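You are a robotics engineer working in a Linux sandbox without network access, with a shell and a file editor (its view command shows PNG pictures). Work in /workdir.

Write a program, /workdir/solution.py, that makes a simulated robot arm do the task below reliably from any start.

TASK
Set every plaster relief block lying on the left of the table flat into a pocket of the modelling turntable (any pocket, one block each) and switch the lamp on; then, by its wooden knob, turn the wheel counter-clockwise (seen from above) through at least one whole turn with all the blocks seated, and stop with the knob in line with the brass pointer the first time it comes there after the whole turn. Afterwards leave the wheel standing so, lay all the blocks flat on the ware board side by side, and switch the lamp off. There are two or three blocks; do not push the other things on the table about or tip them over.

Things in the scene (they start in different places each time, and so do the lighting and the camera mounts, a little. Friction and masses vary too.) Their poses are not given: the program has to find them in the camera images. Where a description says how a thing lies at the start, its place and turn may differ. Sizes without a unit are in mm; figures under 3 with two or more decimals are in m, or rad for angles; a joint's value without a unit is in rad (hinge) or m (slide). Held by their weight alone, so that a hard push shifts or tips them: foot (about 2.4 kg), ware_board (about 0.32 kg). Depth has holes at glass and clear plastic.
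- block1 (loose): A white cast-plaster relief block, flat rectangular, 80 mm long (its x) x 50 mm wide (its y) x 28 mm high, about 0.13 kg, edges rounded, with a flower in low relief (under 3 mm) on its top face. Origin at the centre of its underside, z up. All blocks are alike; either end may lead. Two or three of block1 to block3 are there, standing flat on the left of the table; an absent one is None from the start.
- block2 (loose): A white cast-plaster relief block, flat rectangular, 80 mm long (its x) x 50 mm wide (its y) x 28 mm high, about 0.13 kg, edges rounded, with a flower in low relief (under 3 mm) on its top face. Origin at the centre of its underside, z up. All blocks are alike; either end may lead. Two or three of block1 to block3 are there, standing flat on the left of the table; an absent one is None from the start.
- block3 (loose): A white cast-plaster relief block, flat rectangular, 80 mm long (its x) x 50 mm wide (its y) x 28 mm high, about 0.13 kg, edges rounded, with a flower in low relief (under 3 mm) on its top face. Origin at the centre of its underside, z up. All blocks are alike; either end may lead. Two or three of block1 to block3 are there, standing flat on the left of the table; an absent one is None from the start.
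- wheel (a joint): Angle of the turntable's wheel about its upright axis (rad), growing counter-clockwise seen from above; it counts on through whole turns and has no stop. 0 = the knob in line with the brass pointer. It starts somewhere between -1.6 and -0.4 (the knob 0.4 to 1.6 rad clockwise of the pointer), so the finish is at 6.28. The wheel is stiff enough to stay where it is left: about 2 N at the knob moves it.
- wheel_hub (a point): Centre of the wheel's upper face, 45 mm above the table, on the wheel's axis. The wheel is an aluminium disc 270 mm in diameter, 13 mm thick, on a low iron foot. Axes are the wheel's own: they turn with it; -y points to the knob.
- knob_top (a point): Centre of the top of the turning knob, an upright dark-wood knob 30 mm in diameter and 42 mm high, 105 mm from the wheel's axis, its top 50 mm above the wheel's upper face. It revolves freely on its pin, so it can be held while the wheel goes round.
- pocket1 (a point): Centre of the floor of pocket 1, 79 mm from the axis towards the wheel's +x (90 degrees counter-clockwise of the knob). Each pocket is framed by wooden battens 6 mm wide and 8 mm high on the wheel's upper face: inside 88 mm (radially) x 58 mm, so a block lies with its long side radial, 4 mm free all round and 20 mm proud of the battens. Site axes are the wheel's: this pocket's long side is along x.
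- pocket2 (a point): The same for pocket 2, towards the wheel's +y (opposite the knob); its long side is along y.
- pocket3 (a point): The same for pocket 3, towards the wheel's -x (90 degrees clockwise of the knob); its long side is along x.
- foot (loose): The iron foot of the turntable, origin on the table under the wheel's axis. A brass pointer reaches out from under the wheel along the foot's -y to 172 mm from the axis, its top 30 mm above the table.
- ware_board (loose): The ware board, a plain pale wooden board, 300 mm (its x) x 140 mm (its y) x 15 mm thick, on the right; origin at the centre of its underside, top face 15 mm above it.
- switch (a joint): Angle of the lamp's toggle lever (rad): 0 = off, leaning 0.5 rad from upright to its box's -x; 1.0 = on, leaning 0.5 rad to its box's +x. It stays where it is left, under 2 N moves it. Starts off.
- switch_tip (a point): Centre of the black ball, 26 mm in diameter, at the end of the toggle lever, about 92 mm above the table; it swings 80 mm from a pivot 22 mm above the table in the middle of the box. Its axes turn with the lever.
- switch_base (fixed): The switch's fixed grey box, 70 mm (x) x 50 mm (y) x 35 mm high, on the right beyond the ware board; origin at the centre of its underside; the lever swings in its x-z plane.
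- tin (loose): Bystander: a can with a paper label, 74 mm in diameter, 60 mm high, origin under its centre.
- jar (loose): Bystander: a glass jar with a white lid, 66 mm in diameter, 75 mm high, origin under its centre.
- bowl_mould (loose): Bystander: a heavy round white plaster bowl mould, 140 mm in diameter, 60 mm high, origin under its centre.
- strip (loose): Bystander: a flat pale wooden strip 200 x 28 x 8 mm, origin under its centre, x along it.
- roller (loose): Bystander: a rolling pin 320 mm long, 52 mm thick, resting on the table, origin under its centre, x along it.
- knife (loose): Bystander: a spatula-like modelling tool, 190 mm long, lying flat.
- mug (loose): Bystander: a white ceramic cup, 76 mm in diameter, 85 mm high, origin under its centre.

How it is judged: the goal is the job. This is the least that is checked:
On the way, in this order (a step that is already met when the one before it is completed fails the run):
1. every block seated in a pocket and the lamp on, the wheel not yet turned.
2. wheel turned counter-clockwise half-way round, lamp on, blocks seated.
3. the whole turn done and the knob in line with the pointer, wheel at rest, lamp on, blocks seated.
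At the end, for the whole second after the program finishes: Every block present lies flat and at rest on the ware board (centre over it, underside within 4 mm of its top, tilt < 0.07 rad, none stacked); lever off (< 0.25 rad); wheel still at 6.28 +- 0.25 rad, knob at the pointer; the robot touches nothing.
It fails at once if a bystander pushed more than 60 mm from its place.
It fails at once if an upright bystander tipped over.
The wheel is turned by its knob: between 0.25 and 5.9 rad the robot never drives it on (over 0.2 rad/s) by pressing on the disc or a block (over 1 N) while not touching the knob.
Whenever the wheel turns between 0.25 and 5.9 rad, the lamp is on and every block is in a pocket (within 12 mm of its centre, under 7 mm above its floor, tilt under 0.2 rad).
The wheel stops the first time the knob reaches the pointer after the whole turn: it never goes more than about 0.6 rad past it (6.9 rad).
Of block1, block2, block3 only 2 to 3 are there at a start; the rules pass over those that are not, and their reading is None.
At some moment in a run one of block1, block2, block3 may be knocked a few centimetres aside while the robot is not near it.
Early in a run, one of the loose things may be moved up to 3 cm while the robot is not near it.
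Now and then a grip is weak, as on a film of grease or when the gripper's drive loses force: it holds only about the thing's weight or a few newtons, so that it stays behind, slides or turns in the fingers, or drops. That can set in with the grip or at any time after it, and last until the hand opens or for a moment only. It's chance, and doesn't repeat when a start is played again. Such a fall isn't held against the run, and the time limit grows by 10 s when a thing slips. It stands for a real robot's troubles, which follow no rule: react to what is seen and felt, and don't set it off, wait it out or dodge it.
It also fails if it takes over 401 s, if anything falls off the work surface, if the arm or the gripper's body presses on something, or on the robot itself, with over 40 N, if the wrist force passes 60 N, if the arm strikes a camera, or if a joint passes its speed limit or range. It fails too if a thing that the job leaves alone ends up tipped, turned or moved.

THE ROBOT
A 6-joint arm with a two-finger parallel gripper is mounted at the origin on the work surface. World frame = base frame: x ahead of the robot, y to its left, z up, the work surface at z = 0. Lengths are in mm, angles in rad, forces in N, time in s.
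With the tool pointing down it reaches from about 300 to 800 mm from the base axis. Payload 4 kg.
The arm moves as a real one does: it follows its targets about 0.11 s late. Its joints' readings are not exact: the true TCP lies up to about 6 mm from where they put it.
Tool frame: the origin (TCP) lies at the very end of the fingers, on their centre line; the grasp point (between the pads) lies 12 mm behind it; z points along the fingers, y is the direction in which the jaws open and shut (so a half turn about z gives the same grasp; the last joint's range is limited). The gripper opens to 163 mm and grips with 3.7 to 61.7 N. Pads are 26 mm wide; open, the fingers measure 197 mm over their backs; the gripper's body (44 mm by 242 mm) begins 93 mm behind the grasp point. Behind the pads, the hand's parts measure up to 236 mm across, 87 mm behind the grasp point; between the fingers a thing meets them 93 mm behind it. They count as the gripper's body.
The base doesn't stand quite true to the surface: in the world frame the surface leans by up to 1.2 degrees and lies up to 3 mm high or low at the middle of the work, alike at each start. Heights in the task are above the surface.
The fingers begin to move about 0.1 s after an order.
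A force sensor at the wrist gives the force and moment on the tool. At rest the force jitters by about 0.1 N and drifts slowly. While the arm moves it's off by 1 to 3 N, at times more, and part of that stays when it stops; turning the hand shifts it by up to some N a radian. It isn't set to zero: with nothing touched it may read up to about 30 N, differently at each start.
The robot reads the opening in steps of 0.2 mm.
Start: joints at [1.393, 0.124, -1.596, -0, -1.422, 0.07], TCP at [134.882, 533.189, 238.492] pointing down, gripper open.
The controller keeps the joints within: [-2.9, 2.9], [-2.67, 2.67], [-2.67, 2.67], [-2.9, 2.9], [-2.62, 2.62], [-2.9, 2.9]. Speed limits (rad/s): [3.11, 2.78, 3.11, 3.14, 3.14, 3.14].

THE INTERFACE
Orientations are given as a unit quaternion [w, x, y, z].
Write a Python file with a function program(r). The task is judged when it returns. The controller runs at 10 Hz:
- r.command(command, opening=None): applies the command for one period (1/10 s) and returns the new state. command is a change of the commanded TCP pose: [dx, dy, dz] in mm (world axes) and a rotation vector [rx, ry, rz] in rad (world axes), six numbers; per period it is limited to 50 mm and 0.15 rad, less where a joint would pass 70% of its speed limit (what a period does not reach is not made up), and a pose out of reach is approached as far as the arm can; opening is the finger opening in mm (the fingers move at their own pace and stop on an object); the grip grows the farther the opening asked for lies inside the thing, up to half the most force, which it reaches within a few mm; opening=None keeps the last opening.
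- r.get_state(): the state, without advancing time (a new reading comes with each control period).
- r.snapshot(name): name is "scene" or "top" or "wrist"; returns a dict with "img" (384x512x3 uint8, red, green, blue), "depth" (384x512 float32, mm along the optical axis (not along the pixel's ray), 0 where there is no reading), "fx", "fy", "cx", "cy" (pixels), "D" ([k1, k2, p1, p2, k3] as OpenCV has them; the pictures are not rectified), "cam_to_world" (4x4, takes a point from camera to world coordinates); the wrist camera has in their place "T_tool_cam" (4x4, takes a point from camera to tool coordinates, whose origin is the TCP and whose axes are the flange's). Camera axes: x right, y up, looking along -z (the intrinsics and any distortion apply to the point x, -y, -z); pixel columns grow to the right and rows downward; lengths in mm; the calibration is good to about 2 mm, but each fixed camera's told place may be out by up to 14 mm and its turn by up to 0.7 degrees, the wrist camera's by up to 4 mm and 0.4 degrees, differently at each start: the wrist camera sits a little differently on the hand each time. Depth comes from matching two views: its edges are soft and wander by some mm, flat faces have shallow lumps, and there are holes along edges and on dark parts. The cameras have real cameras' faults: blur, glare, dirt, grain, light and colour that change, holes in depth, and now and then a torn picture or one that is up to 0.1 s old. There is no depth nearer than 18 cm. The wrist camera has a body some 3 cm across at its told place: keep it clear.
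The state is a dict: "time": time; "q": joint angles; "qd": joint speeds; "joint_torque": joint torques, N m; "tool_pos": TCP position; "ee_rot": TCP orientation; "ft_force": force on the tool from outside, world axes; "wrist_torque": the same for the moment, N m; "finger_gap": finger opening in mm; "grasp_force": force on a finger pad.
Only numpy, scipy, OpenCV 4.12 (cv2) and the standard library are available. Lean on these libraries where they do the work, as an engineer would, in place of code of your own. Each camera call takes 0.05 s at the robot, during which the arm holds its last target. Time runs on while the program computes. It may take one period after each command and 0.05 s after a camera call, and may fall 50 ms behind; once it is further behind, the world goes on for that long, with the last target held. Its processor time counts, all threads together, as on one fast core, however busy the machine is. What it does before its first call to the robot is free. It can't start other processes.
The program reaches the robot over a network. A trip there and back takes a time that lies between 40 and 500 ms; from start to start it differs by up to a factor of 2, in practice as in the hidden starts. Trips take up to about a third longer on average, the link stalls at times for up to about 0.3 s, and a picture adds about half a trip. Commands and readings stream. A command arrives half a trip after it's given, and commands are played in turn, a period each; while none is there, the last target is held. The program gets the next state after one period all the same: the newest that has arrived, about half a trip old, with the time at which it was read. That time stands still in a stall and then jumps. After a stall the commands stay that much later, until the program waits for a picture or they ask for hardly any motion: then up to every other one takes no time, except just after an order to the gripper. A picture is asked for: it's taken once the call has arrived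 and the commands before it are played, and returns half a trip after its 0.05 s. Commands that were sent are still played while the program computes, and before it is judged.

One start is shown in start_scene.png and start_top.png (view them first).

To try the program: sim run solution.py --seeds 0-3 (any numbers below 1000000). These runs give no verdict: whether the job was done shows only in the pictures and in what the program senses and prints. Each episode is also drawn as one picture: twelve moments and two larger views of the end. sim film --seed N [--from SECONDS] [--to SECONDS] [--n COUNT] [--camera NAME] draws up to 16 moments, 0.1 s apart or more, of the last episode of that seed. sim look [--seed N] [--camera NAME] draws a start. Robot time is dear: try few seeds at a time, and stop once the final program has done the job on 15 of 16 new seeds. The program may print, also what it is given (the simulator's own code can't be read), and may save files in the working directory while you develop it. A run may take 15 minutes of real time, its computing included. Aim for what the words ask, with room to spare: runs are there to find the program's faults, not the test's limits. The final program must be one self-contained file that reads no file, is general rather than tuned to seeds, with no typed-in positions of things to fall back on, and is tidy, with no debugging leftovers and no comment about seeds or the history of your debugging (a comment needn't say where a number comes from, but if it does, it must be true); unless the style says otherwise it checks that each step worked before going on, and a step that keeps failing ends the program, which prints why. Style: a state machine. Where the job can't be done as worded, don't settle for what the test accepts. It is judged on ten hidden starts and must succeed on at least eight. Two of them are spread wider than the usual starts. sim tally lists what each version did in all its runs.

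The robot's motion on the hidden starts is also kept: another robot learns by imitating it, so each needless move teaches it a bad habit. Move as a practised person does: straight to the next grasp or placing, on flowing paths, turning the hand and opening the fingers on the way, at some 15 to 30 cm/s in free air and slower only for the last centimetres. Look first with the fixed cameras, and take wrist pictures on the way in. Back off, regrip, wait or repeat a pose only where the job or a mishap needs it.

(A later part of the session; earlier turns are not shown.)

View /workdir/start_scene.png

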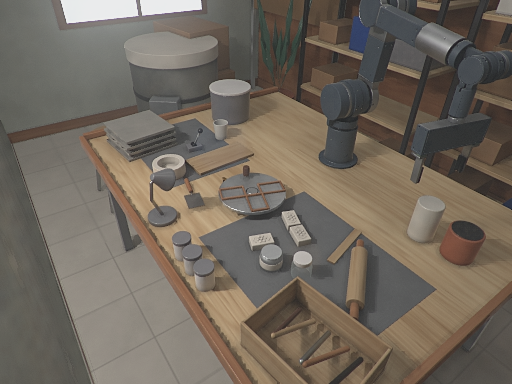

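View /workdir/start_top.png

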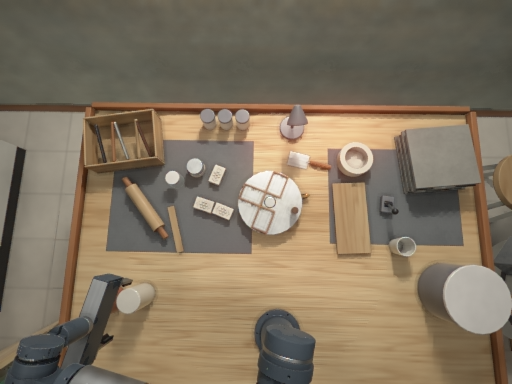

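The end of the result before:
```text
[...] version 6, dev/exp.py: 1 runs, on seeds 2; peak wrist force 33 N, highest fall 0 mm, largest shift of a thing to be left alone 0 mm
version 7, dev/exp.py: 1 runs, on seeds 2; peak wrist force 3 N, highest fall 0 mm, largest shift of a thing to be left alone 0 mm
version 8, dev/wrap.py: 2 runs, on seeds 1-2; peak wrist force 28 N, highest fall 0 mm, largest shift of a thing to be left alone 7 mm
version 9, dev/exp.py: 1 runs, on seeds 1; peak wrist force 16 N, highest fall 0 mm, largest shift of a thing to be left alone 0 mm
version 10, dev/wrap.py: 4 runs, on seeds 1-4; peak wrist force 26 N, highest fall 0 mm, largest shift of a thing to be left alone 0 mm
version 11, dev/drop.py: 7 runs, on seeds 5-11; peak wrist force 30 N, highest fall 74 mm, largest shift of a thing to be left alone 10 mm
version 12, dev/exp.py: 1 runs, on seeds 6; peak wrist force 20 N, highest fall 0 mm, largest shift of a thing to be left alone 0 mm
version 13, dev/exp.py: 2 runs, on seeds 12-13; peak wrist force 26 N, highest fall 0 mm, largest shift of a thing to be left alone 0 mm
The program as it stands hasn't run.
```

```bash
cd /workdir && cp solution.py dev/solution_before_tidy.py && PYTHONPATH=dev python3 - <<'E'
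from ed import Ed
with Ed() as rep:
    rep('''        spots = [spot for spot in spots if distance(np.array(known), spot).min() > 25 and 250 < distance(spot, (0, 0)) < 820]
''','''        spots = [spot for spot in spots if distance(known, spot).min() > 25 and 250 < distance(spot, (0, 0)) < REACH]
''')
    rep('''        path = rounded([self.arm.pose, leaning(-np.pi / 4, 65), leaning(np.pi / 4, 65), leaning(np.pi / 4, width / 2 + 2)])
''','''        path = rounded([self.arm.pose, leaning(-np.pi / 4, 65), leaning(np.pi / 4, 65),
                        leaning(np.pi / 4, width / 2 + 2)])
''')
    rep('''        self.scenery = scenery[(np.abs(distance(scenery, (0, 0)) - 600) < 400) & (distance(scenery, self.arm.pose) > 130)]
''','''        within_reach = np.abs(distance(scenery, (0, 0)) - 600) < 400
        self.scenery = scenery[within_reach & (distance(scenery, self.arm.pose) > 130)]
''')
    rep('''        return [seen for seen in find_blocks(view, self.table, near, reach) if not (is_placed(seen) or is_scenery(seen))]
''','''        return [seen for seen in find_blocks(view, self.table, near, reach)
                if not (is_placed(seen) or is_scenery(seen))]
''')
    rep('''        centre, yaw = self.place(index)
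        for block in self.blocks:
            if block.astray and block is not self.grasp.block:
                outline = block.centre[:2] + local(rectangle_outline(BLOCK_LENGTH, BLOCK_WIDTH, 10), np.zeros(2), -block.yaw)
''','''        centre, yaw = self.place(index)
        shape = rectangle_outline(BLOCK_LENGTH, BLOCK_WIDTH, 10)
        for block in self.blocks:
            if block.astray and block is not self.grasp.block:
                outline = block.centre[:2] + local(shape, np.zeros(2), -block.yaw)
''')
    rep('''        return np.maximum(under_fingers + (self.grasp.hang() if self.grasp else 0), under_body - BODY_HEIGHT) + CLEARANCE
''','''        hang = self.grasp.hang() if self.grasp else 0
        return np.maximum(under_fingers + hang, under_body - BODY_HEIGHT) + CLEARANCE
''')
    rep('''        return self.arm.follow(timed(rounded([start, over, target], 25), speed, gentle_end=True), force_limit=force_limit)
''','''        poses = timed(rounded([start, over, target], 25), speed, gentle_end=True)
        return self.arm.follow(poses, force_limit=force_limit)
''')
    rep('''        for block in self.blocks:
            if not self.turned:
                self.note_position(block, *wheel.pocket(block.place))
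        if not (arrived and held):
            return self.failed("the knob did not come round")
        for block in self.blocks:
            if not self.turned:
                block.place = None
''','''        riders = [] if self.turned else self.blocks
        for block in riders:
            self.note_position(block, *wheel.pocket(block.place))
        if not (arrived and held):
            return self.failed("the knob did not come round")
        for block in riders:
            block.place = None      # from here on a block belongs on the board
''')
    rep('''        self.tumbled = None if block.size is FLAT and not block.astray or is_flower_up(view, block) else block
''','''        upright = (block.size is FLAT and not block.astray) or is_flower_up(view, block)
        self.tumbled = None if upright else block
''')
    rep('''        self.scenery = None             # x, y and height of the standing things
''','''        self.scenery = None             # x, y and height of points on the things to leave alone
''')
E
python3 -m py_compile solution.py; awk 'length>120' solution.py; time sim run solution.py --seeds 100-103
```

```text
seed 100: ran (66.75 s, 0.32 s of it while the program computed)
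  peaks (forces smoothed over 0.04 s; joint_speed as a share of its limit): {'wrist_N': 11.46, 'joint_speed': 0.42}
  printed:
       0.0 s  found 2 blocks, the wheel, the board and the switch
       8.9 s  a block lies in pocket 3
      16.6 s  a block did not go down cleanly
      18.2 s  the block lies well after all
      25.4 s  the lamp is on
      37.6 s  the knob stands at the pointer
      46.2 s  a block lies on the board
      56.5 s  a block lies on the board
      63.5 s  the lamp is off
      65.1 s  the job is done
seed 101: ran (65.73 s, 0.32 s of it while the program computed)
  peaks (forces smoothed over 0.04 s; joint_speed as a share of its limit): {'wrist_N': 17.62, 'joint_speed': 0.42}
  printed:
       0.0 s  found 2 blocks, the wheel, the board and the switch
      10.2 s  a block lies in pocket 3
      18.3 s  a block lies in pocket 2
      25.6 s  the lamp is on
      38.0 s  the knob stands at the pointer
      46.6 s  a block lies on the board
      56.0 s  a block lies on the board
      56.4 s  the hand bumped on its way to the switch
      62.0 s  the lamp is off
      63.8 s  the job is done
seed 102: ran (65.27 s, 0.23 s of it while the program computed)
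  peaks (forces smoothed over 0.04 s; joint_speed as a share of its limit): {'wrist_N': 15.09, 'joint_speed': 0.46}
  printed:
       0.0 s  found 2 blocks, the wheel, the board and the switch
      10.8 s  a block lies in pocket 3
      19.5 s  a block lies in pocket 1
      26.1 s  the lamp is on
      38.4 s  the knob stands at the pointer
      46.9 s  a block lies on the board
      56.3 s  a block lies on the board
      61.8 s  the lamp is off
      63.5 s  the job is done
seed 103: ran (92.08 s, 0.4 s of it while the program computed)
  peaks (forces smoothed over 0.04 s; joint_speed as a share of its limit): {'wrist_N': 28.7, 'joint_speed': 0.4}
  printed:
       0.0 s  found 3 blocks, the wheel, the board and the switch
       9.6 s  a block lies in pocket 3
      17.8 s  a block lies in pocket 2
      26.9 s  a block did not go down cleanly
      28.5 s  the block lies well after all
      34.9 s  the lamp is on
      47.9 s  the knob stands at the pointer
      50.0 s  the knob is not at the pointer
      55.0 s  the knob stands at the pointer
      64.1 s  a block lies on the board
      73.7 s  a block lies on the board
      83.3 s  a block lies on the board
      88.8 s  the lamp is off
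      90.4 s  the job is done
seed 100 drawn, picture: /workdir/pics/film_38_100.png
seed 101 drawn, picture: /workdir/pics/film_38_101.png
seed 102 drawn, picture: /workdir/pics/film_38_102.png
seed 103 drawn, picture: /workdir/pics/film_38_103.png
4 run

real	3m11.749s
user	0m0.077s
sys	0m0.016s
```

View /workdir/pics/film_38_103.png

```bash
cd /workdir && cat dev/wrap.py dev/t.py dev/lib.py dev/s.py; ls -t data | head
```

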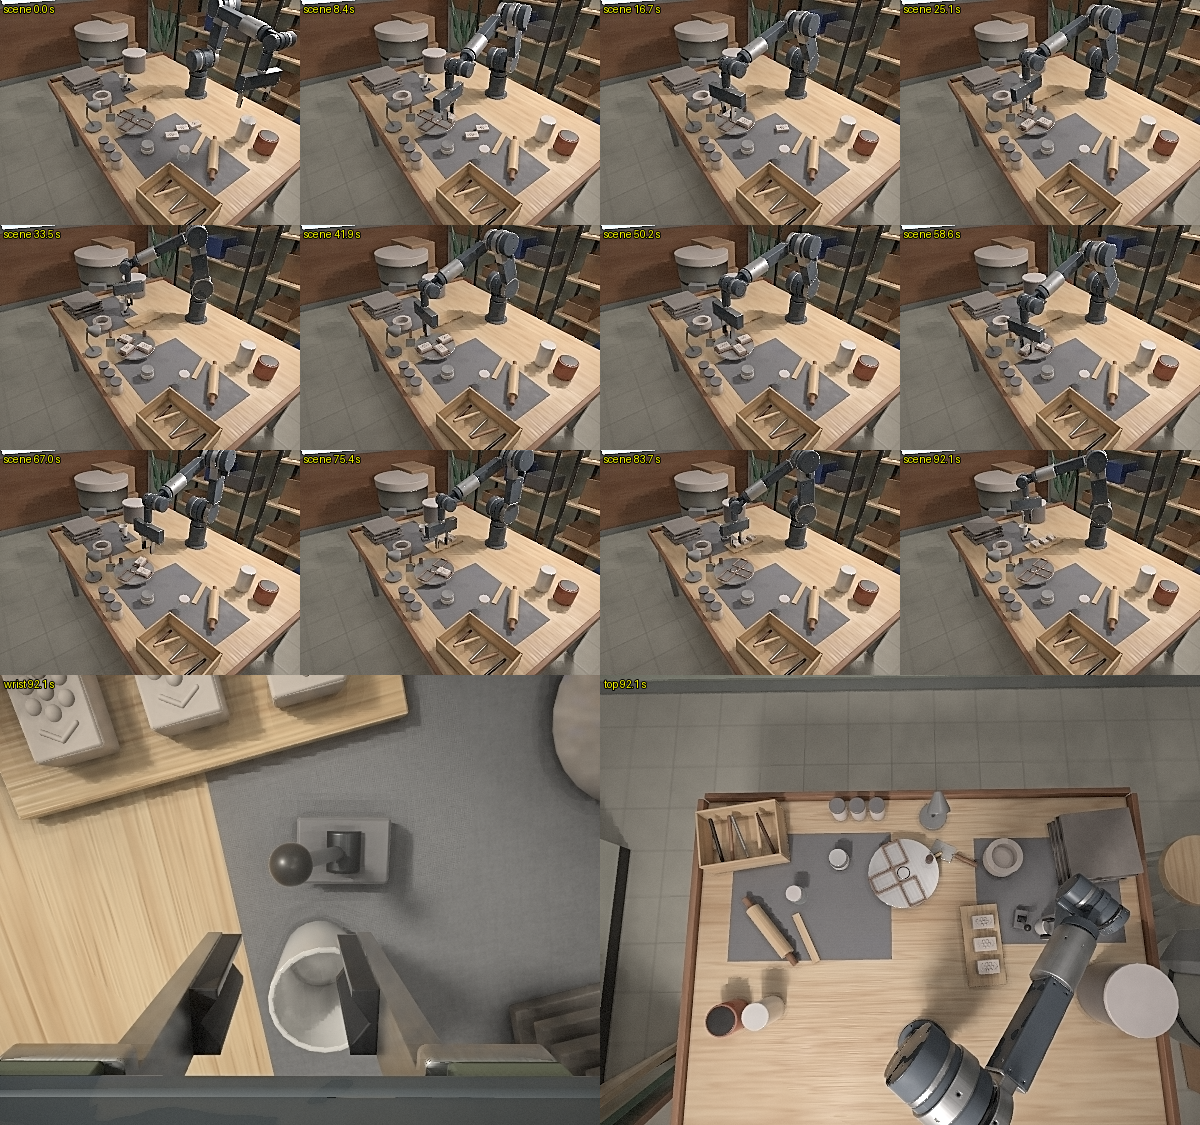

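```text
import sys,pickle,time,traceback,numpy as np
SRC=open('/workdir/solution.py').read()
import types
S=types.ModuleType('S');sys.modules['S']=S;exec(compile(SRC,'solution.py','exec'),S.__dict__)
ck=S.Job.check_knob
def ck2(j,w,t):
    print('        knob err',w and round(S.wrap(w.knob-j.finish),3),w and np.round(w.centre,1));return ck(j,w,t)
S.Job.check_knob=ck2
lk=S.Job.lead_knob
def lk2(j): print('        centre',np.round(j.wheel.centre,1),'angle',round(j.wheel.knob-j.finish+6.283,2));return lk(j)
S.Job.lead_knob=lk2
#HOOK
class W:
    def __init__(s,r): s.r=r;s.log=[];s.pics=[];s.job=None
    def get_state(s): return s.r.get_state()
    def command(s,c,opening=None):
        st=s.r.command(c,opening);f=sys._getframe(1);names=[]
        while f: names.append(f.f_code.co_name);f=f.f_back
        s.log.append(dict(st,c=np.array(c),cmd=s.job.arm.pose[:3]+c[:3],op=opening,tag='/'.join(names[1:names.index('run')][::-1]) if 'run' in names else ''));return st
    def snapshot(s,n):
        a=s.r.snapshot(n);j=s.job
        s.pics.append(dict(a,name=n,state=s.r.get_state(),tag=sys._getframe(3).f_code.co_name,i=len(s.log),
          ctx=pickle.dumps({k:v for k,v in j.__dict__.items() if k not in('robot','arm','scenery','first_heights')})));return a
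def program(r):
    w=W(r);w.job=S.Job(w)
    try: w.job.run()
    except S.Stuck as e: print('Giving up',e)
    except BaseException: traceback.print_exc(file=sys.stdout)
    t=[p for p in w.pics if p['name']=='top'][0]
    f='data/r%d_%d.pkl'%(time.time(),t['cam_to_world'][0,3]*100);print(f)
    pickle.dump((w.log,w.pics),open(f,'wb'))
from lib import *
log,pics=load(int(sys.argv[1]) if len(sys.argv[1])<5 else sys.argv[1]);f0=log[0]['ft_force']
for l in log:
    if sys.argv[2] in l['tag'] and (len(sys.argv)<4 or float(sys.argv[3])<l['time']<float(sys.argv[4])):print('%.2f'%l['time'],l['tag'][-28:],l['cmd'],l['tool_pos'],l['ft_force']-f0,'%.1f %.1f'%(l['finger_gap'],l['grasp_force']))
import sys,pickle,glob,time,numpy as np,cv2
sys.path.insert(0,'/workdir');import solution as S;sys.modules['S']=S
np.set_printoptions(precision=1,suppress=True,linewidth=200)
def load(k=-1):
    f=k if isinstance(k,str) else sorted(glob.glob('data/r*.pkl'))[k]
    log,pics=pickle.load(open(f,'rb'))
    for p in pics:p['ctx']=pickle.loads(p['ctx'])
    return log,pics
def view(p):
    h=np.eye(4);h[:3,:3]=S.measured_rotation(p['state']).as_matrix();h[:3,3]=p['state']['tool_pos']
    v=S.View(p,h@p['ctx']['mount'],False);t=p['ctx']['table'].fitted(v.cloud(4),22 if not p['ctx']['top_aligned'] else 10);return v,t
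def verbose():
    orig=S.best_match
    def bm(*a,**k):
        m=orig(*a,**k);print('    m',len(a[1]),m.centre,'%.3f ag %.2f seen %.2f'%(m.yaw,m.agreement,m.seen));return m
    S.best_match=bm
def sheet(ps,out='dev/m.png',cols=4):
    ims=[]
    for p in ps:
        im=p['img'][...,::-1].copy();cv2.putText(im,'%s %.1f'%(p['tag'],p['state']['time']),(5,20),0,.6,(0,0,255),2)
        if p['name']=='wrist' and p['ctx']['mount'] is not None:
            v,t=view(p);h=t.height(v.points)
        else:
            v=S.View(p,p.get('cam_to_world',np.eye(4)),True);h=v.points[...,2]
        c=cv2.applyColorMap(np.clip((np.nan_to_num(h)+10)*2.2,0,255).astype(np.uint8),cv2.COLORMAP_TURBO);c[np.isnan(h)]=0
        ims.append(np.vstack([im,c]))
    while len(ims)%cols:ims.append(ims[0]*0)
    cv2.imwrite(out,np.vstack([np.hstack(ims[i:i+cols]) for i in range(0,len(ims),cols)]))
from lib import *
for k in sys.argv[1:]:
    log,pics=load(int(k));f0=log[0]['ft_force'];print('---',k, 'mount',pics[2]['ctx']['mount'][:3,3]-pics[2]['T_tool_cam'][:3,3])
    import itertools
    for tag,g in itertools.groupby(log,key=lambda l:l['tag'].replace('/release/hold','').replace('/descend/follow','').replace('/grip/hold','/g')):
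        g=list(g);F=np.array([l['ft_force']-f0 for l in g])
        if np.abs(F).max()>7 or 'lead' in tag or tag=='switch/follow' or 'lower' in tag:print('%.1f'%g[0]['time'],tag,F.min(0),F.max(0),'gap %.1f grip %.1f'%(g[-1]['finger_gap'],g[-1]['grasp_force']))
r1799221528_36038.pkl
r1799221495_34169.pkl
r1799221301_34167.pkl
r1799221191_32881.pkl
r1799221188_35805.pkl
r1799221166_36363.pkl
r1799220966_35988.pkl
r1799220710_33630.pkl
r1799220603_31700.pkl
r1799220506_35988.pkl
```

```bash
cd /workdir && sim run dev/wrap.py --seeds 101,103 2>&1 | tail -60
```

```text
seed 101: ran (65.26 s, 0.27 s of it while the program computed)
  peaks (forces smoothed over 0.04 s; joint_speed as a share of its limit): {'wrist_N': 15.8, 'joint_speed': 0.42}
  printed:
       0.0 s  found 2 blocks, the wheel, the board and the switch
      10.2 s  a block lies in pocket 3
      18.3 s  a block lies in pocket 2
      25.6 s  the lamp is on
            centre [608.6  47.4] angle -0.52
      38.0 s  the knob stands at the pointer
            knob err -0.004 [610.6  46.8]
      46.6 s  a block lies on the board
      56.0 s  a block lies on the board
            knob err -0.029 [608.7  45.5]
      61.6 s  the lamp is off
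            knob err -0.029 [608.7  45.5]
      63.4 s  the job is done
    data/r1799221960_33711.pkl
seed 103: ran (88.46 s, 0.34 s of it while the program computed)
  peaks (forces smoothed over 0.04 s; joint_speed as a share of its limit): {'wrist_N': 17.6, 'joint_speed': 0.41}
  printed:
       0.0 s  found 3 blocks, the wheel, the board and the switch
       9.6 s  a block lies in pocket 3
      17.8 s  a block lies in pocket 2
      26.9 s  a block lies in pocket 1
      33.3 s  the lamp is on
            centre [622.7  66.8] angle -1.33
      46.1 s  the knob did not come round
            centre [621.3  55.9] angle 5.25
      51.8 s  the knob stands at the pointer
            knob err -0.061 [622.1  55.1]
      61.0 s  a block lies on the board
      70.3 s  a block lies on the board
      79.6 s  a block lies on the board
            knob err -0.068 [623.3  55.1]
      85.1 s  the lamp is off
            knob err -0.083 [623.3  56.3]
      86.8 s  the job is done
    data/r1799222017_34449.pkl
seed 101 drawn, picture: /workdir/pics/film_40_101.png
seed 103 drawn, picture: /workdir/pics/film_40_103.png
2 run
```

```bash
cd /workdir && python3 dev/s.py -2 -1; python3 dev/t.py -1 crank 35 53
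```

```bash
cd /workdir && python3 dev/t.py -2 '' 54.5 57.5;  python3 dev/t.py -1 '' 25.3 27.8
```

```text
--- -2 mount [1.4 1.1 0.3]
8.8 seat/set_down/lower_block [-0.8 -1.  -1.8] [ 0.7 -0.1  1. ] gap 49.9 grip 15.9
17.0 seat/set_down/lower_block [-0.1 -0.1 -1.9] [ 2.1  1.1 -0.9] gap 49.9 grip 13.7
24.2 switch/follow [-4.6 -7.4 -1.1] [3.7 0.9 3.9] gap 25.4 grip 4.5
31.2 crank/lk2/lead_knob [-4.7 -4.5 -0.2] [ 7.1  8.3 10.9] gap 29.6 grip 5.7
37.8 crank [-1.5  1.   9.1] [-1.3  1.8  9.9] gap 29.6 grip 5.6
38.1 pick/travel_to_look/travel/follow [-0.7 -3.3 -2.2] [ 1.8  0.7 10. ] gap 65.9 grip 0.0
45.1 lay/set_down/lower_block [-0.4 -1.6 -2.8] [ 1.7  0.5 -0.5] gap 49.9 grip 14.6
54.6 lay/set_down/lower_block [-1.5 -0.9 -2.3] [ 1.3  0.  -0.2] gap 49.9 grip 13.5
56.1 switch/travel_to_switch/travel_to_look/travel/follow [-3.  -1.6 -1.7] [ 1.6  1.8 18. ] gap 44.0 grip 0.0
60.3 switch/follow [ 0.4 -5.9 -0. ] [5.4 1.5 4.5] gap 25.4 grip 4.5
--- -1 mount [ 1.2 -0.4 -1.2]
8.1 seat/set_down/lower_block [-1.5 -0.8 -2.4] [0.2 1.8 0.3] gap 49.9 grip 13.6
16.4 seat/set_down/lower_block [-1.9 -0.8 -2.1] [ 0.4  0.6 -0.7] gap 50.1 grip 20.7
25.5 seat/set_down/lower_block [-1.6  0.  -1.9] [ 0.4  1.3 -0.3] gap 50.4 grip 30.3
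31.9 switch/follow [-9.7 -0.3 -0.2] [0.2 2.9 7.7] gap 25.4 grip 4.5
38.9 crank/lk2/lead_knob [-11.3  -9.5  -0.9] [ 9.2 10.6 13.4] gap 29.6 grip 0.0
50.0 crank/lk2/lead_knob [-5.2 -3.3 -0.4] [ 0.4  8.3 11. ] gap 29.6 grip 5.7
51.6 crank [-3.1  0.9  8.5] [-2.8  2.6  9.1] gap 29.6 grip 5.5
59.5 lay/set_down/lower_block [-1.7 -0.9 -3.6] [ 0.2  1.  -0.8] gap 49.9 grip 13.6
69.0 lay/set_down/lower_block [-1.1 -1.3 -2.5] [ 1.6  0.8 -0.3] gap 49.9 grip 13.6
78.3 lay/set_down/lower_block [-1.5 -0.4 -2.6] [ 0.6  0.7 -0.2] gap 49.9 grip 16.8
83.7 switch/follow [ 0.9 -7.3  0.5] [4.3 1.5 5.5] gap 25.4 grip 4.5
35.09 travel_to_look/travel/follow [ 532.3 -137.1  167.2] [ 522.8 -200.9  163. ] [-1.1 -0.3 -0.2] 49.9 0.0
35.19 travel_to_look/travel/follow [ 536.  -116.8  169.6] [ 526.5 -180.5  165.4] [-1.  -0.6  0.6] 49.9 0.0
35.28 travel_to_look/travel/follow [539.7 -96.4 172. ] [ 529.9 -161.8  167.6] [-0.2 -0.1 -0.7] 49.9 0.0
35.41 travel_to_look/travel/follow [543.5 -76.1 174.4] [ 534.6 -136.2  170.6] [ 1.1  0.7 -0.6] 49.9 0.0
35.50 travel_to_look/travel/follow [547.2 -55.7 176.8] [ 537.9 -117.5  172.8] [ 1.6 -0.2 -0.9] 49.9 0.0
35.60 travel_to_look/travel/follow [550.9 -35.4 179.2] [540.7 -97.  174.3] [-0.4  0.9  0.5] 49.9 0.0
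35.67 travel_to_look/travel/follow [554.6 -15.2 181.6] [542.2 -81.6 174.8] [-1.4 -0.8  0.6] 49.9 0.0
35.79 travel_to_look/travel/follow [558.1   3.9 183.8] [546.  -57.9 177.7] [-1.4  0.2 -0.2] 49.9 0.0
35.87 travel_to_look/travel/follow [561.1  20.3 185.7] [549.2 -42.6 180.7] [-0.2 -0.5 -0.6] 49.9 0.0
36.00 travel_to_look/travel/follow [563.4  33.  187.3] [554.4 -15.7 184.7] [ 1.9 -1.6 -2. ] 49.9 0.0
36.08 travel_to_look/travel/follow [565.1  42.2 188.3] [557.2   0.3 186.4] [ 0.2  2.5 -0.4] 49.9 0.0
36.18 travel_to_look/travel/follow [566.1  47.6 189. ] [560.2  17.3 188.2] [-1.7  0.7 -1.3] 49.9 0.0
36.31 travel_to_look/travel/follow [566.5  49.9 189.2] [563.3  33.9 190.1] [-1.4  0.5  0.1] 49.9 0.0
36.38 travel_to_look/travel/follow [566.6  50.4 189.3] [564.7  40.9 190.5] [-1.2  0.6 -0.6] 49.9 0.0
36.51 look_from_wrist/picture/hold [566.6  50.4 189.3] [566.   47.8 190.2] [-0.9  0.1 -0.3] 49.9 0.0
36.60 look_from_wrist/picture/hold [566.6  50.4 189.3] [566.3  49.7 189.8] [-0.7  0.5 -0.5] 49.9 0.0
36.99 crank/descend/follow [563.7  49.  187.6] [566.6  50.2 189.8] [-0.4 -0.1 -0.2] 49.9 0.0
37.06 crank/descend/follow [558.   46.4 184.2] [566.6  50.2 189.7] [-0.6 -0.3 -0.3] 49.9 0.0
37.22 crank/descend/follow [548.5  42.  178.6] [566.3  50.3 189.4] [ 0.1 -0.4  0.4] 49.9 0.0
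37.33 crank/descend/follow [536.7  36.6 170.5] [563.7  49.9 187.4] [0.7 0.9 0.1] 49.9 0.0
37.42 crank/descend/follow [527.6  32.3 157.6] [557.7  48.8 183.4] [ 0.9  1.  -0.9] 49.9 0.0
37.53 crank/descend/follow [524.3  30.6 140.7] [547.   44.9 177.4] [-0.1 -0.3  0.6] 49.9 0.0
37.63 crank/descend/follow [524.3  30.3 123.2] [536.7  40.  169.9] [ 0.7 -1.1  0.1] 49.9 0.0
37.71 crank/descend/follow [524.4  30.2 108.4] [529.8  36.7 161.5] [-0.3 -0.6 -0.1] 49.9 0.0
37.83 crank/descend/follow [524.4  30.1  98. ] [524.4  34.1 144.1] [-0.6  1.3  1. ] 49.9 0.0
37.92 crank/descend/follow [524.4  30.   91.3] [524.1  33.6 129.2] [-0.8  0.9  1. ] 49.9 0.0
38.02 crank/descend/follow [524.4  30.   86.9] [524.   33.2 113.2] [-0.9 -0.2 -0.8] 49.9 0.0
38.12 crank/descend/follow [524.4  29.9  83.4] [523.8  32.1  99.8] [ 0.1 -0.3 -1.4] 49.9 0.0
38.23 crank/descend/follow [524.4  29.9  80.3] [523.9  31.2  92.2] [-1.8  0.8 -0.5] 49.9 0.0
38.32 crank/descend/follow [524.4  29.9  78.3] [524.5  30.7  88.3] [-0.4  0.3 -0.5] 49.9 0.0
38.38 crank/descend/follow [524.5  29.9  77.8] [524.8  30.5  86.3] [-0.9  0.2 -0.4] 49.9 0.0
38.38 crank/grip/hold [524.5  29.9  77.8] [524.8  30.5  86.3] [-0.9  0.2 -0.4] 49.9 0.0
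38.62 crank/grip/hold [524.5  29.9  77.8] [524.5  30.   79.3] [-0.2 -0.5 -0.5] 49.9 0.0
38.73 crank/grip/hold [524.5  29.9  77.8] [524.4  30.   78.6] [-0.3 -0.1 -0. ] 49.9 0.0
38.83 crank/grip/hold [524.5  29.9  77.8] [524.7  30.   78.6] [-0.4  0.1  0.1] 49.9 0.0
38.93 crank/lk2/lead_knob [525.6  26.9  77.8] [524.8  30.   78.6] [-0.5 -0.1 -0.1] 39.3 0.0
39.02 crank/lk2/lead_knob [527.9  21.9  77.9] [524.8  30.   78.5] [-0.3  4.4  0.5] 30.9 1.9
39.12 crank/lk2/lead_knob [531.9  14.3  77.8] [524.8  30.   78.4] [-0.1  1.   1.5] 29.6 2.9
39.22 crank/lk2/lead_knob [537.9   5.1  77.7] [524.8  29.9  78.4] [-0.3  2.9  2.4] 29.6 4.0
39.27 crank/lk2/lead_knob [545.5  -4.1  77.7] [525.   29.3  78.3] [1.4 3.8 6.2] 29.6 4.1
39.42 crank/lk2/lead_knob [554.1 -12.4  77.7] [526.8  23.4  77.4] [ 2.3  5.6 10.1] 29.6 5.0
39.51 crank/lk2/lead_knob [563.6 -19.6  77.8] [529.8  17.8  77.4] [-2.  3. 10.] 29.6 4.9
39.62 crank/lk2/lead_knob [573.9 -25.8  77.8] [536.1   7.7  77.3] [-1.9  3.6  9.9] 29.6 5.2
39.73 crank/lk2/lead_knob [584.7 -30.7  77.9] [544.   -2.3  77.3] [-1.7  2.4 10.6] 29.6 5.3
39.82 crank/lk2/lead_knob [596.1 -34.4  77.9] [551.1  -9.4  77.3] [-0.6  3.3 11.8] 29.6 5.4
39.92 crank/lk2/lead_knob [607.8 -36.7  77.9] [560.4 -17.   77.3] [-1.2  4.2 12.1] 29.6 5.5
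40.02 crank/lk2/lead_knob [619.7 -37.7  77.9] [570.4 -23.5  77.4] [-1.9  5.8 11.2] 29.6 5.6
40.10 crank/lk2/lead_knob [631.6 -37.3  77.9] [579.2 -28.   77.4] [-1.7  5.8 12.3] 29.6 5.6
40.23 crank/lk2/lead_knob [643.5 -35.6  77.8] [593.1 -33.1  77.4] [-2.1  6.  10.9] 29.6 5.8
40.31 crank/lk2/lead_knob [655.  -32.5  77.8] [602.6 -35.3  77.3] [-2.3  5.5  9. ] 29.6 5.9
40.34 crank/lk2/lead_knob [666.1 -28.1  77.7] [606.4 -36.   77.3] [-3.   5.3 10.1] 29.6 5.9
40.53 crank/lk2/lead_knob [676.7 -22.5  77.6] [628.8 -37.1  77.1] [-3.1  8.3 12.5] 29.6 6.4
40.63 crank/lk2/lead_knob [686.5 -15.6  77.5] [640.8 -37.   76.9] [-3.   7.6  7.1] 29.6 5.3
40.73 crank/lk2/lead_knob [695.5  -7.7  77.4] [651.  -35.8  76. ] [-4.  -1.   5.1] 29.6 3.8
40.82 crank/lk2/lead_knob [703.5   1.   77.2] [660.6 -33.6  75.7] [-1.1 -3.   5.7] 29.6 4.0
40.91 crank/lk2/lead_knob [710.6  10.6  77. ] [670.9 -29.9  75.7] [-1.6 -5.3  3.3] 29.6 4.4
41.00 crank/lk2/lead_knob [716.5  20.9  76.8] [680.6 -25.1  75.7] [-0.1 -9.5  3.3] 29.6 4.2
41.11 crank/lk2/lead_knob [721.3  31.7  76.5] [691.3 -17.4  75.6] [ 1.4 -7.9  2. ] 29.6 4.7
41.22 crank/lk2/lead_knob [724.9  43.   76.3] [700.6  -8.2  75.5] [ 2.3 -7.2  2.5] 29.6 4.7
41.33 crank/lk2/lead_knob [727.1  54.7  76. ] [709.    1.9  75.4] [ 2.9 -5.9  2.9] 29.6 4.7
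41.43 crank/lk2/lead_knob [727.9  66.5  75.7] [716.1  12.9  75.3] [ 4.4 -5.4  3. ] 29.6 4.9
41.52 crank/lk2/lead_knob [727.4  78.4  75.4] [721.   22.8  75.2] [ 4.3 -5.7  2.8] 29.6 4.9
41.63 crank/lk2/lead_knob [725.6  90.1  75.2] [725.5  35.1  75. ] [ 5.8 -6.1  3.1] 29.6 5.1
41.72 crank/lk2/lead_knob [722.5 101.6  74.9] [727.9  44.8  74.9] [ 6.9 -4.4  3.6] 29.6 5.0
41.83 crank/lk2/lead_knob [718.1 112.6  74.6] [729.6  57.8  74.8] [ 8.1 -3.   4.7] 29.6 5.0
41.92 crank/lk2/lead_knob [712.5 123.1  74.4] [729.8  68.8  74.6] [ 7.5 -3.5  6.4] 29.6 4.9
42.02 crank/lk2/lead_knob [705.7 132.9  74.2] [728.5  81.8  74.5] [ 5.6 -1.6  3.6] 29.6 4.9
42.08 crank/lk2/lead_knob [697.8 141.8  73.9] [727.8  87.8  74.4] [ 7.2 -0.6  2.9] 29.6 4.9
42.22 crank/lk2/lead_knob [688.9 149.8  73.7] [722.7 104.1  73.6] [ 9.2 -2.6  5.3] 29.6 5.0
42.33 crank/lk2/lead_knob [679.3 156.8  73.4] [716.6 115.8  73. ] [ 8.2 -0.9  4.3] 29.6 4.5
42.42 crank/lk2/lead_knob [668.8 162.5  73.2] [710.2 126.   72.7] [7.9 1.3 4.3] 29.6 4.4
42.50 crank/lk2/lead_knob [657.8 167.1  73. ] [704.5 133.1  72.6] [5.7 2.7 2.8] 29.6 4.4
42.63 crank/lk2/lead_knob [646.4 170.4  72.8] [693.2 144.4  72.5] [7.2 3.  3.7] 29.6 4.8
42.71 crank/lk2/lead_knob [634.6 172.4  72.6] [686.2 150.1  72.4] [7.  4.2 4.4] 29.6 5.0
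42.78 crank/lk2/lead_knob [622.7 173.   72.5] [678.7 155.1  72.3] [6.6 4.4 4.4] 29.6 5.0
42.92 crank/lk2/lead_knob [610.7 172.3  72.3] [663.5 162.7  72.2] [5.3 6.3 4. ] 29.6 5.4
43.00 crank/lk2/lead_knob [599.  170.2  72.2] [655.  165.6  72.1] [5.2 5.9 5.5] 29.6 5.5
43.09 crank/lk2/lead_knob [587.5 166.8  72.1] [644.3 168.3  72.1] [4.6 7.7 5.8] 29.6 5.6
43.21 crank/lk2/lead_knob [576.5 162.2  72. ] [630.4 170.   72. ] [3.8 7.7 6.4] 29.6 5.7
43.32 crank/lk2/lead_knob [566.1 156.3  71.9] [617.4 169.9  72. ] [3.6 9.6 6.6] 29.6 5.8
43.42 crank/lk2/lead_knob [556.4 149.3  71.9] [605.4 168.5  72. ] [2.8 9.2 8.6] 29.6 5.9
43.52 crank/lk2/lead_knob [547.5 141.2  71.9] [592.7 165.5  72. ] [ 0.3 10.6  8.9] 29.6 6.0
43.62 crank/lk2/lead_knob [539.7 132.2  71.9] [581.3 161.5  72. ] [ 1.8  9.7 10.8] 29.6 6.0
43.73 crank/lk2/lead_knob [532.9 122.3  72. ] [570.1 157.5  72. ] [-1.2 10.3 11.6] 29.6 6.0
43.77 crank/lk2/lead_knob [527.2 111.7  72. ] [564.8 155.   72. ] [-0.  10.5  8.9] 29.6 5.3
43.77 crank/lk2/lead_knob [522.9 100.5  72.1] [564.8 155.   72. ] [-0.  10.5  8.9] 29.6 5.3
44.03 crank/lk2/lead_knob [519.8  88.9  72.1] [540.9 134.4  71.8] [-5.3 10.4 13.4] 29.6 7.0
44.11 crank/lk2/lead_knob [518.   77.   72.2] [535.4 127.   71.7] [-6.1 10.3 12.7] 29.6 7.2
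44.18 crank/lk2/lead_knob [517.6  65.   72.3] [530.3 119.1  71.6] [-6.8  9.1 13. ] 29.6 7.4
44.33 crank/lk2/lead_knob [518.5  53.1  72.4] [522.6 103.4  71.4] [-6.7  6.6 11.7] 29.6 7.5
44.38 crank/lk2/lead_knob [520.8  41.2  72.5] [520.3  96.6  71.4] [-8.4  5.8 11.1] 29.6 7.7
44.51 crank/lk2/lead_knob [524.5  29.8  72.6] [516.7  81.8  71.3] [-10.2   5.8  12. ] 29.6 7.8
44.60 crank/lk2/lead_knob [529.4  18.8  72.7] [515.4  70.7  71.2] [-10.8   4.8  12.3] 29.6 7.6
44.73 crank/lk2/lead_knob [535.5   8.4  72.7] [515.6  55.5  71.2] [-11.3   3.2  10.9] 29.6 7.7
44.81 crank/lk2/lead_knob [542.7  -1.2  72.8] [516.6  45.5  71.2] [-10.3   1.8  11.9] 29.6 7.6
44.93 crank/lk2/lead_knob [551.1 -10.   72.9] [519.4  30.8  71. ] [-10.8   0.8  10.6] 29.6 7.6
45.02 crank/lk2/lead_knob [560.3 -17.7  72.9] [523.3  21.5  70.8] [-11.2   0.4  10.9] 29.6 7.5
45.10 crank/lk2/lead_knob [570.4 -24.3  73. ] [528.5  12.6  70.8] [-10.7  -0.2  10.5] 29.6 7.4
45.23 crank/lk2/lead_knob [581.2 -29.8  73. ] [537.1   0.1  70.9] [-11.3  -4.2  12.2] 29.6 7.3
45.33 crank/lk2/lead_knob [592.5 -34.   73.1] [545.9  -9.7  71. ] [-9.4 -4.5 10.6] 29.6 7.2
45.41 crank/lk2/lead_knob [604.  -36.8  73.1] [552.8 -15.9  71. ] [-9.5 -5.2 11.9] 29.6 7.1
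45.52 crank/lk2/lead_knob [613.9 -38.2  73.1] [564.7 -24.3  71.1] [-6.1 -5.4  7.9] 29.6 5.5
45.62 crank/lk2/lead_knob [621.  -38.7  73. ] [576.4 -29.6  70.9] [-2.9  1.3  1.2] 29.6 1.1
45.73 crank/lk2/lead_knob [625.6 -38.7  72.9] [588.1 -33.9  70.8] [-0.4  0.  -0.6] 29.6 0.0
45.83 crank/lk2/lead_knob [629.3 -38.5  72.7] [599.4 -37.1  70.7] [ 0.4 -0.4 -0.9] 29.6 0.0
45.89 crank/release/hold [629.3 -38.5  72.7] [606.5 -38.5  70.6] [ 0.4 -0.1 -2.5] 29.6 0.0
46.01 crank/release/hold [629.3 -38.5  72.7] [616.5 -39.6  70.5] [-0.3 -0.3 -0.9] 29.6 0.0
46.13 crank/release/hold [629.3 -38.5  72.7] [624.  -39.6  71.6] [-1.1  0.2 -0.4] 29.6 0.0
46.22 travel_to_look/travel/follow [629.3 -38.5  75.7] [627.5 -39.4  72.4] [-1.1 -0.8  0.1] 29.6 0.0
46.33 travel_to_look/travel/follow [629.3 -38.5  80.8] [629.2 -39.1  72.7] [-0.5 -0.1 -0.4] 38.8 0.0
46.42 travel_to_look/travel/follow [629.3 -38.5  89.1] [629.  -39.   72.7] [-0.5  0.  -0.4] 48.7 0.0
46.51 travel_to_look/travel/follow [628.7 -37.8 101.4] [628.9 -38.9  72.7] [-0.3 -0.2 -0.4] 49.6 0.0
46.62 travel_to_look/travel/follow [624.  -32.9 116.9] [627.9 -38.8  73.2] [-0.7 -0.4 -0.5] 49.9 0.0
46.72 travel_to_look/travel/follow [614.8 -23.3 133.4] [627.8 -38.8  77.3] [ 0.  -0.9 -1.7] 49.9 0.0
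46.82 travel_to_look/travel/follow [603.1 -11.1 148.8] [628.4 -38.8  85.7] [ 1.1 -0.4 -1.1] 49.9 0.0
46.88 travel_to_look/travel/follow [592.4   0.  162.4] [628.5 -38.8  93.4] [ 0.4 -0.2  0.1] 49.9 0.0
47.00 travel_to_look/travel/follow [584.1   8.8 173. ] [626.2 -36.9 110. ] [-2.2  0.2 -0.8] 49.9 0.0
47.00 travel_to_look/travel/follow [578.1  15.  180.7] [626.2 -36.9 110. ] [-2.2  0.2 -0.8] 49.9 0.0
47.23 travel_to_look/travel/follow [574.5  18.7 185.2] [609.1 -15.1 149.7] [-0.3 -0.3  0.5] 49.9 0.0
47.32 travel_to_look/travel/follow [573.   20.3 187.1] [598.7  -4.3 163.1] [-0.2  0.1  0.1] 49.9 0.0
47.42 travel_to_look/travel/follow [572.7  20.6 187.5] [588.9   6.2 176.1] [-0.1 -1.2  0.4] 49.9 0.0
47.52 look_from_wrist/picture/hold [572.7  20.6 187.5] [581.9  13.3 183.4] [-0.9  0.2  0.3] 49.9 0.0
47.62 look_from_wrist/picture/hold [572.7  20.6 187.5] [577.1  17.5 186.3] [-1.5  0.3 -0.2] 49.9 0.0
48.10 crank/descend/follow [572.1  17.3 185.9] [572.7  20.5 187.2] [ 0.  -0.3 -0.2] 49.9 0.0
48.20 crank/descend/follow [570.9  10.8 182.7] [572.7  20.6 187.5] [-0.2  0.2 -0.4] 49.9 0.0
48.31 crank/descend/follow [568.8  -0.  177.4] [571.9  20.5 187.1] [-0.1  0.6 -0.1] 49.9 0.0
48.41 crank/descend/follow [566.3 -13.7 170.2] [570.9  17.8 185.2] [0.5 0.9 0.4] 49.9 0.0
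48.50 crank/descend/follow [564.1 -25.1 158.6] [570.1  10.5 181.8] [-0.1 -0.6 -0.4] 49.9 0.0
48.62 crank/descend/follow [563.2 -30.4 142.5] [567.7  -4.2 174.9] [ 0.1 -0.5 -1.4] 49.9 0.0
48.71 crank/descend/follow [563.2 -30.8 124.9] [565.6 -16.8 167.1] [-0.5 -0.2 -0. ] 49.9 0.0
48.82 crank/descend/follow [563.2 -31.  109.7] [564.  -27.  156.4] [ 0.6 -0.2  0.2] 49.9 0.0
48.91 crank/descend/follow [563.3 -31.1  98.9] [564.3 -30.7 143.2] [ 1.1 -0.5  0.2] 49.9 0.0
49.01 crank/descend/follow [563.3 -31.2  91.9] [563.1 -31.4 126.2] [-1.   0.8 -0.5] 49.9 0.0
49.06 crank/descend/follow [563.3 -31.2  87.4] [562.9 -31.4 118.4] [-0.1  0.8 -0.4] 49.9 0.0
49.21 crank/descend/follow [563.3 -31.3  83.8] [562.6 -31.3  99.3] [ 0.1  0.1 -1.7] 49.9 0.0
49.30 crank/descend/follow [563.3 -31.3  80.6] [562.7 -31.3  92.5] [-1.   0.4 -1.1] 49.9 0.0
49.39 crank/descend/follow [563.3 -31.3  78.7] [563.3 -31.3  88.6] [-0.1 -0.2 -0. ] 49.9 0.0
49.51 crank/descend/follow [563.3 -31.3  78.1] [563.8 -31.2  85. ] [-0.4  1.2 -0.8] 49.9 0.0
49.61 crank/grip/hold [563.3 -31.3  78.1] [563.7 -31.2  81.8] [-0.5  0.2 -0.8] 49.9 0.0
49.71 crank/grip/hold [563.3 -31.3  78.1] [563.4 -31.2  79.4] [-0.6 -0.1 -1. ] 49.9 0.0
49.78 crank/grip/hold [563.3 -31.3  78.1] [563.2 -31.2  78.6] [-0.5 -0.3 -0.7] 49.9 0.0
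49.78 crank/grip/hold [563.3 -31.3  78.1] [563.2 -31.2  78.6] [-0.5 -0.3 -0.7] 49.9 0.0
50.01 crank/lk2/lead_knob [565.8 -32.9  78.1] [563.4 -31.2  78.4] [0.  3.3 0.2] 30.4 1.6
50.10 crank/lk2/lead_knob [570.  -35.3  78. ] [563.5 -31.2  78.4] [ 0.4  2.3 -0.4] 29.6 2.1
50.19 crank/lk2/lead_knob [576.9 -38.8  77.9] [563.5 -31.2  78.4] [0.  2.3 0.7] 29.6 3.3
50.28 crank/lk2/lead_knob [586.3 -42.7  77.7] [563.8 -31.3  77.8] [-2.7  3.7  6.5] 29.6 3.7
50.37 crank/lk2/lead_knob [597.  -45.8  77.7] [566.2 -32.6  77.4] [-3.6  0.1  7.3] 29.6 3.9
50.51 crank/lk2/lead_knob [608.1 -47.8  77.7] [574.5 -37.1  77.3] [-4.6  0.7  7.1] 29.6 4.1
50.58 crank/lk2/lead_knob [619.3 -48.6  77.6] [581.  -40.   77.2] [-5.2 -0.5  6.3] 29.6 4.3
50.72 crank/lk2/lead_knob [630.6 -48.2  77.6] [594.9 -44.6  77. ] [-3.2 -1.6  8.7] 29.6 4.6
50.81 crank/lk2/lead_knob [641.1 -46.8  77.5] [605.3 -46.7  76.9] [-4.3 -2.3  8.6] 29.6 4.7
50.89 crank/lk2/lead_knob [649.4 -44.8  77.5] [614.8 -47.8  76.9] [-3.9 -3.3  7.8] 29.6 4.8
51.00 crank/lk2/lead_knob [655.  -43.1  77.4] [627.1 -48.   76.9] [-2.3  0.9  8.6] 29.6 4.5
51.12 crank/lk2/lead_knob [658.8 -41.8  77.3] [639.1 -47.6  76.7] [-3.1  8.3 10. ] 29.6 6.2
51.19 crank/lk2/lead_knob [661.8 -40.4  77.3] [645.6 -46.5  76.5] [-4.3  7.8  9.9] 29.6 6.2
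51.31 crank/lk2/lead_knob [664.5 -39.   77.2] [653.3 -44.6  76.4] [-3.7  6.5 11. ] 29.6 6.0
51.39 crank/lk2/lead_knob [666.1 -38.1  77.2] [656.7 -43.5  76.4] [-4.6  5.5 10.3] 29.6 5.9
51.49 crank/lk2/lead_knob [666.5 -37.8  77.1] [659.8 -42.4  76.5] [-3.6  3.   9. ] 29.6 5.7
51.61 crank/release/hold [666.5 -37.8  77.1] [663.  -41.1  76.4] [-3.   2.6  8.5] 29.6 5.6
51.66 crank/release/hold [666.5 -37.8  77.1] [664.2 -40.6  76.4] [-3.1  2.3  9. ] 29.6 5.6
51.79 crank/release/hold [666.5 -37.8  77.1] [665.8 -39.9  76.4] [-2.8  0.9  9.1] 29.6 5.5
```

```text
54.63 n/lower_block/descend/follow [ 441.2 -201.1   88.1] [ 441.5 -198.1   90.6] [ 0.2 -0.5 -1.1] 49.9 30.8
54.72 n/lower_block/descend/follow [ 441.  -206.5   84.1] [ 441.4 -198.2   90.6] [ 0.4 -0.7 -1.1] 49.9 30.8
54.80 n/lower_block/descend/follow [ 440.7 -215.6   77.4] [ 441.4 -198.2   90.5] [ 0.4 -0.8 -1.4] 49.9 30.8
54.92 n/lower_block/descend/follow [ 440.4 -225.5   67.6] [ 441.4 -198.5   90.3] [ 0.6 -0.5 -1. ] 49.9 30.8
54.98 n/lower_block/descend/follow [ 440.1 -231.1   55.9] [ 441.2 -199.5   89.5] [ 0.8  0.  -0.2] 49.9 18.3
55.13 n/lower_block/descend/follow [ 440.  -232.3   46.6] [ 439.  -206.2   82.8] [-1.5 -0.1 -2.3] 49.9 13.5
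55.22 n/lower_block/descend/follow [ 440.  -232.4   40.5] [ 438.9 -213.6   77.5] [ 0.6 -0.4 -1.5] 49.9 13.5
55.33 n/lower_block/descend/follow [ 440.  -232.4   36.4] [ 439.7 -224.8   68.3] [ 1.3 -0.7 -0.4] 49.9 13.5
55.41 n/lower_block/descend/follow [ 439.9 -232.4   32.9] [ 439.6 -230.4   58.7] [ 0.8 -0.  -1.6] 49.9 13.5
55.45 n/lower_block/descend/follow [ 439.9 -232.4   29.9] [ 439.5 -231.8   54.1] [ 0.  -0.4 -2.2] 49.9 13.5
55.63 n/lower_block/descend/follow [ 439.9 -232.4   28.1] [ 441.1 -233.4   41.8] [ 0.7 -0.9 -1.1] 49.9 13.5
55.73 n/lower_block/descend/follow [ 439.9 -232.4   27.6] [ 440.7 -233.1   38. ] [ 0.5 -0.9 -1.4] 49.9 13.5
55.82 lay/set_down/release/hold [ 439.9 -232.4   27.6] [ 440.5 -233.    34.9] [ 0.8 -0.6 -1.5] 49.9 13.5
55.92 lay/set_down/release/hold [ 439.9 -232.4   27.6] [ 440.4 -232.9   31.7] [ 0.2 -0.4 -1.4] 49.9 13.5
56.02 lay/set_down/release/hold [ 439.9 -232.4   27.6] [ 440.  -232.7   29. ] [ 0.1 -0.7 -1.8] 49.9 13.5
56.12 travel_to_look/travel/follow [ 439.9 -232.4   30.7] [ 439.9 -232.7   28.5] [-3.   0.6 18. ] 49.9 13.6
56.22 travel_to_look/travel/follow [ 439.9 -232.4   36. ] [ 440.  -232.8   28.2] [-0.  -0.8 -0.6] 59.3 0.0
56.28 travel_to_look/travel/follow [ 439.9 -232.4   44.8] [ 440.1 -232.8   28.2] [ 0.4 -0.9  0.1] 64.2 0.0
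56.42 travel_to_look/travel/follow [ 440.7 -233.9   57.7] [ 440.1 -232.8   28.2] [ 0.5 -0.7 -0.2] 65.9 0.0
56.52 travel_to_look/travel/follow [ 443.9 -239.9   74.3] [ 439.3 -232.4   28.6] [ 0.6 -1.  -0.6] 65.9 0.0
56.62 travel_to_look/travel/follow [ 449.5 -250.1   93.5] [ 437.6 -231.7   32.1] [ 0.  -0.8 -1. ] 65.9 0.0
56.73 travel_to_look/travel/follow [ 456.7 -263.4  113.6] [ 436.9 -231.3   39. ] [-0.3 -1.4 -0.6] 65.9 0.0
56.83 travel_to_look/travel/follow [ 465.8 -280.3  129.8] [ 438.9 -232.2   52.8] [ 1.5 -0.2 -0.1] 65.9 0.0
56.92 travel_to_look/travel/follow [ 476.3 -299.7  139.2] [ 442.3 -235.4   66.9] [ 0.1 -1.6 -0.9] 65.9 0.0
57.02 travel_to_look/travel/follow [ 486.3 -318.1  142.8] [ 447.4 -243.4   85.6] [1.6 1.8 0.4] 60.5 0.0
57.13 travel_to_look/travel/follow [ 494.3 -332.9  144.7] [ 455.9 -257.7  110.2] [-0.6 -1.2  1.6] 45.9 0.0
57.22 travel_to_look/travel/follow [ 500.  -343.4  146.1] [ 463.7 -270.8  126.5] [-1.1 -0.3 -0.1] 44.5 0.0
57.31 travel_to_look/travel/follow [ 503.4 -349.8  146.9] [ 473.4 -287.6  139.4] [ 0.8  0.  -1.7] 44.0 0.0
57.42 travel_to_look/travel/follow [ 504.9 -352.4  147.3] [ 484.6 -308.1  146.4] [-0.  -0.7 -0.9] 44.0 0.0
25.53 n/lower_block/descend/follow [643.3  14.  114.7] [642.2  16.9 117.2] [-0.5  0.1 -0.9] 50.4 30.3
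25.61 n/lower_block/descend/follow [645.2   9.  110.7] [642.2  16.7 117.1] [-0.5  0.  -1.1] 50.4 30.3
25.73 n/lower_block/descend/follow [648.5   0.8 104.2] [642.4  15.4 116.4] [-1.1  0.4 -1.1] 50.4 30.3
25.82 n/lower_block/descend/follow [652.   -8.3  94.6] [643.   12.2 114.3] [-0.9  0.1 -0.4] 50.4 30.3
25.92 n/lower_block/descend/follow [654.1 -13.7  83.4] [645.5   6.9 110.4] [-0.3  1.  -0.3] 50.4 30.3
26.02 n/lower_block/descend/follow [654.5 -15.1  74.4] [649.4  -2.2 102.8] [-1.4  1.  -0.8] 50.4 30.3
26.13 n/lower_block/descend/follow [654.5 -15.2  68.5] [652.9 -10.9  91.4] [-1.6  1.2 -0.7] 50.4 30.3
26.23 n/lower_block/descend/follow [654.5 -15.2  64.5] [654.4 -15.   81.2] [-0.2  0.1 -0.5] 50.4 30.3
26.34 n/lower_block/descend/follow [654.4 -15.2  61.1] [656.1 -15.8  73. ] [ 0.1  0.4 -1.9] 50.4 30.3
26.41 n/lower_block/descend/follow [654.4 -15.3  58.1] [655.8 -15.7  69.6] [ 0.4  0.2 -1.4] 50.4 30.3
26.53 n/lower_block/descend/follow [654.4 -15.3  56.2] [655.  -15.6  65.3] [-1.   0.3 -1.5] 50.4 30.3
26.63 n/lower_block/descend/follow [654.4 -15.3  55.7] [655.2 -15.6  62.8] [-0.8  1.3 -0.9] 50.4 30.3
26.70 seat/set_down/release/hold [654.4 -15.3  55.7] [655.1 -15.6  60.6] [-0.6  1.5 -1.2] 50.4 30.3
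26.79 seat/set_down/release/hold [654.4 -15.3  55.7] [654.6 -15.6  57.8] [-1.4  0.6 -1.2] 50.4 30.3
26.93 seat/set_down/release/hold [654.4 -15.3  55.7] [654.3 -15.6  55.9] [-0.6  0.  -1.3] 50.4 30.3
27.03 travel_to_look/travel/follow [654.4 -15.3  58.9] [654.4 -15.6  56. ] [-0.6  0.1 -0.1] 58.0 0.0
27.14 travel_to_look/travel/follow [654.4 -15.3  64.4] [654.4 -15.6  55.9] [-0.6  0.1 -0.1] 59.8 0.0
27.20 travel_to_look/travel/follow [654.4 -15.3  72.8] [654.4 -15.6  56. ] [-0.7 -0.1 -0.2] 60.0 0.0
27.34 travel_to_look/travel/follow [652.8 -17.6  83.3] [653.5 -15.6  56.6] [ 0.1 -0.1 -1.1] 60.0 0.0
27.44 travel_to_look/travel/follow [646.6 -26.2  91.7] [651.6 -15.8  61. ] [-0.8  0.1 -1. ] 60.0 0.0
27.48 travel_to_look/travel/follow [636.8 -39.7  97.1] [651.6 -15.7  64.6] [-1.5  0.  -0.5] 60.0 0.0
27.62 travel_to_look/travel/follow [624.2 -57.2 100.6] [652.4 -16.3  81.2] [-1.5  2.3 -0.8] 60.0 0.0
27.73 travel_to_look/travel/follow [609.9 -77.1 104.2] [650.1 -24.   94. ] [ 0.9  0.8 -2.5] 60.0 0.0
```

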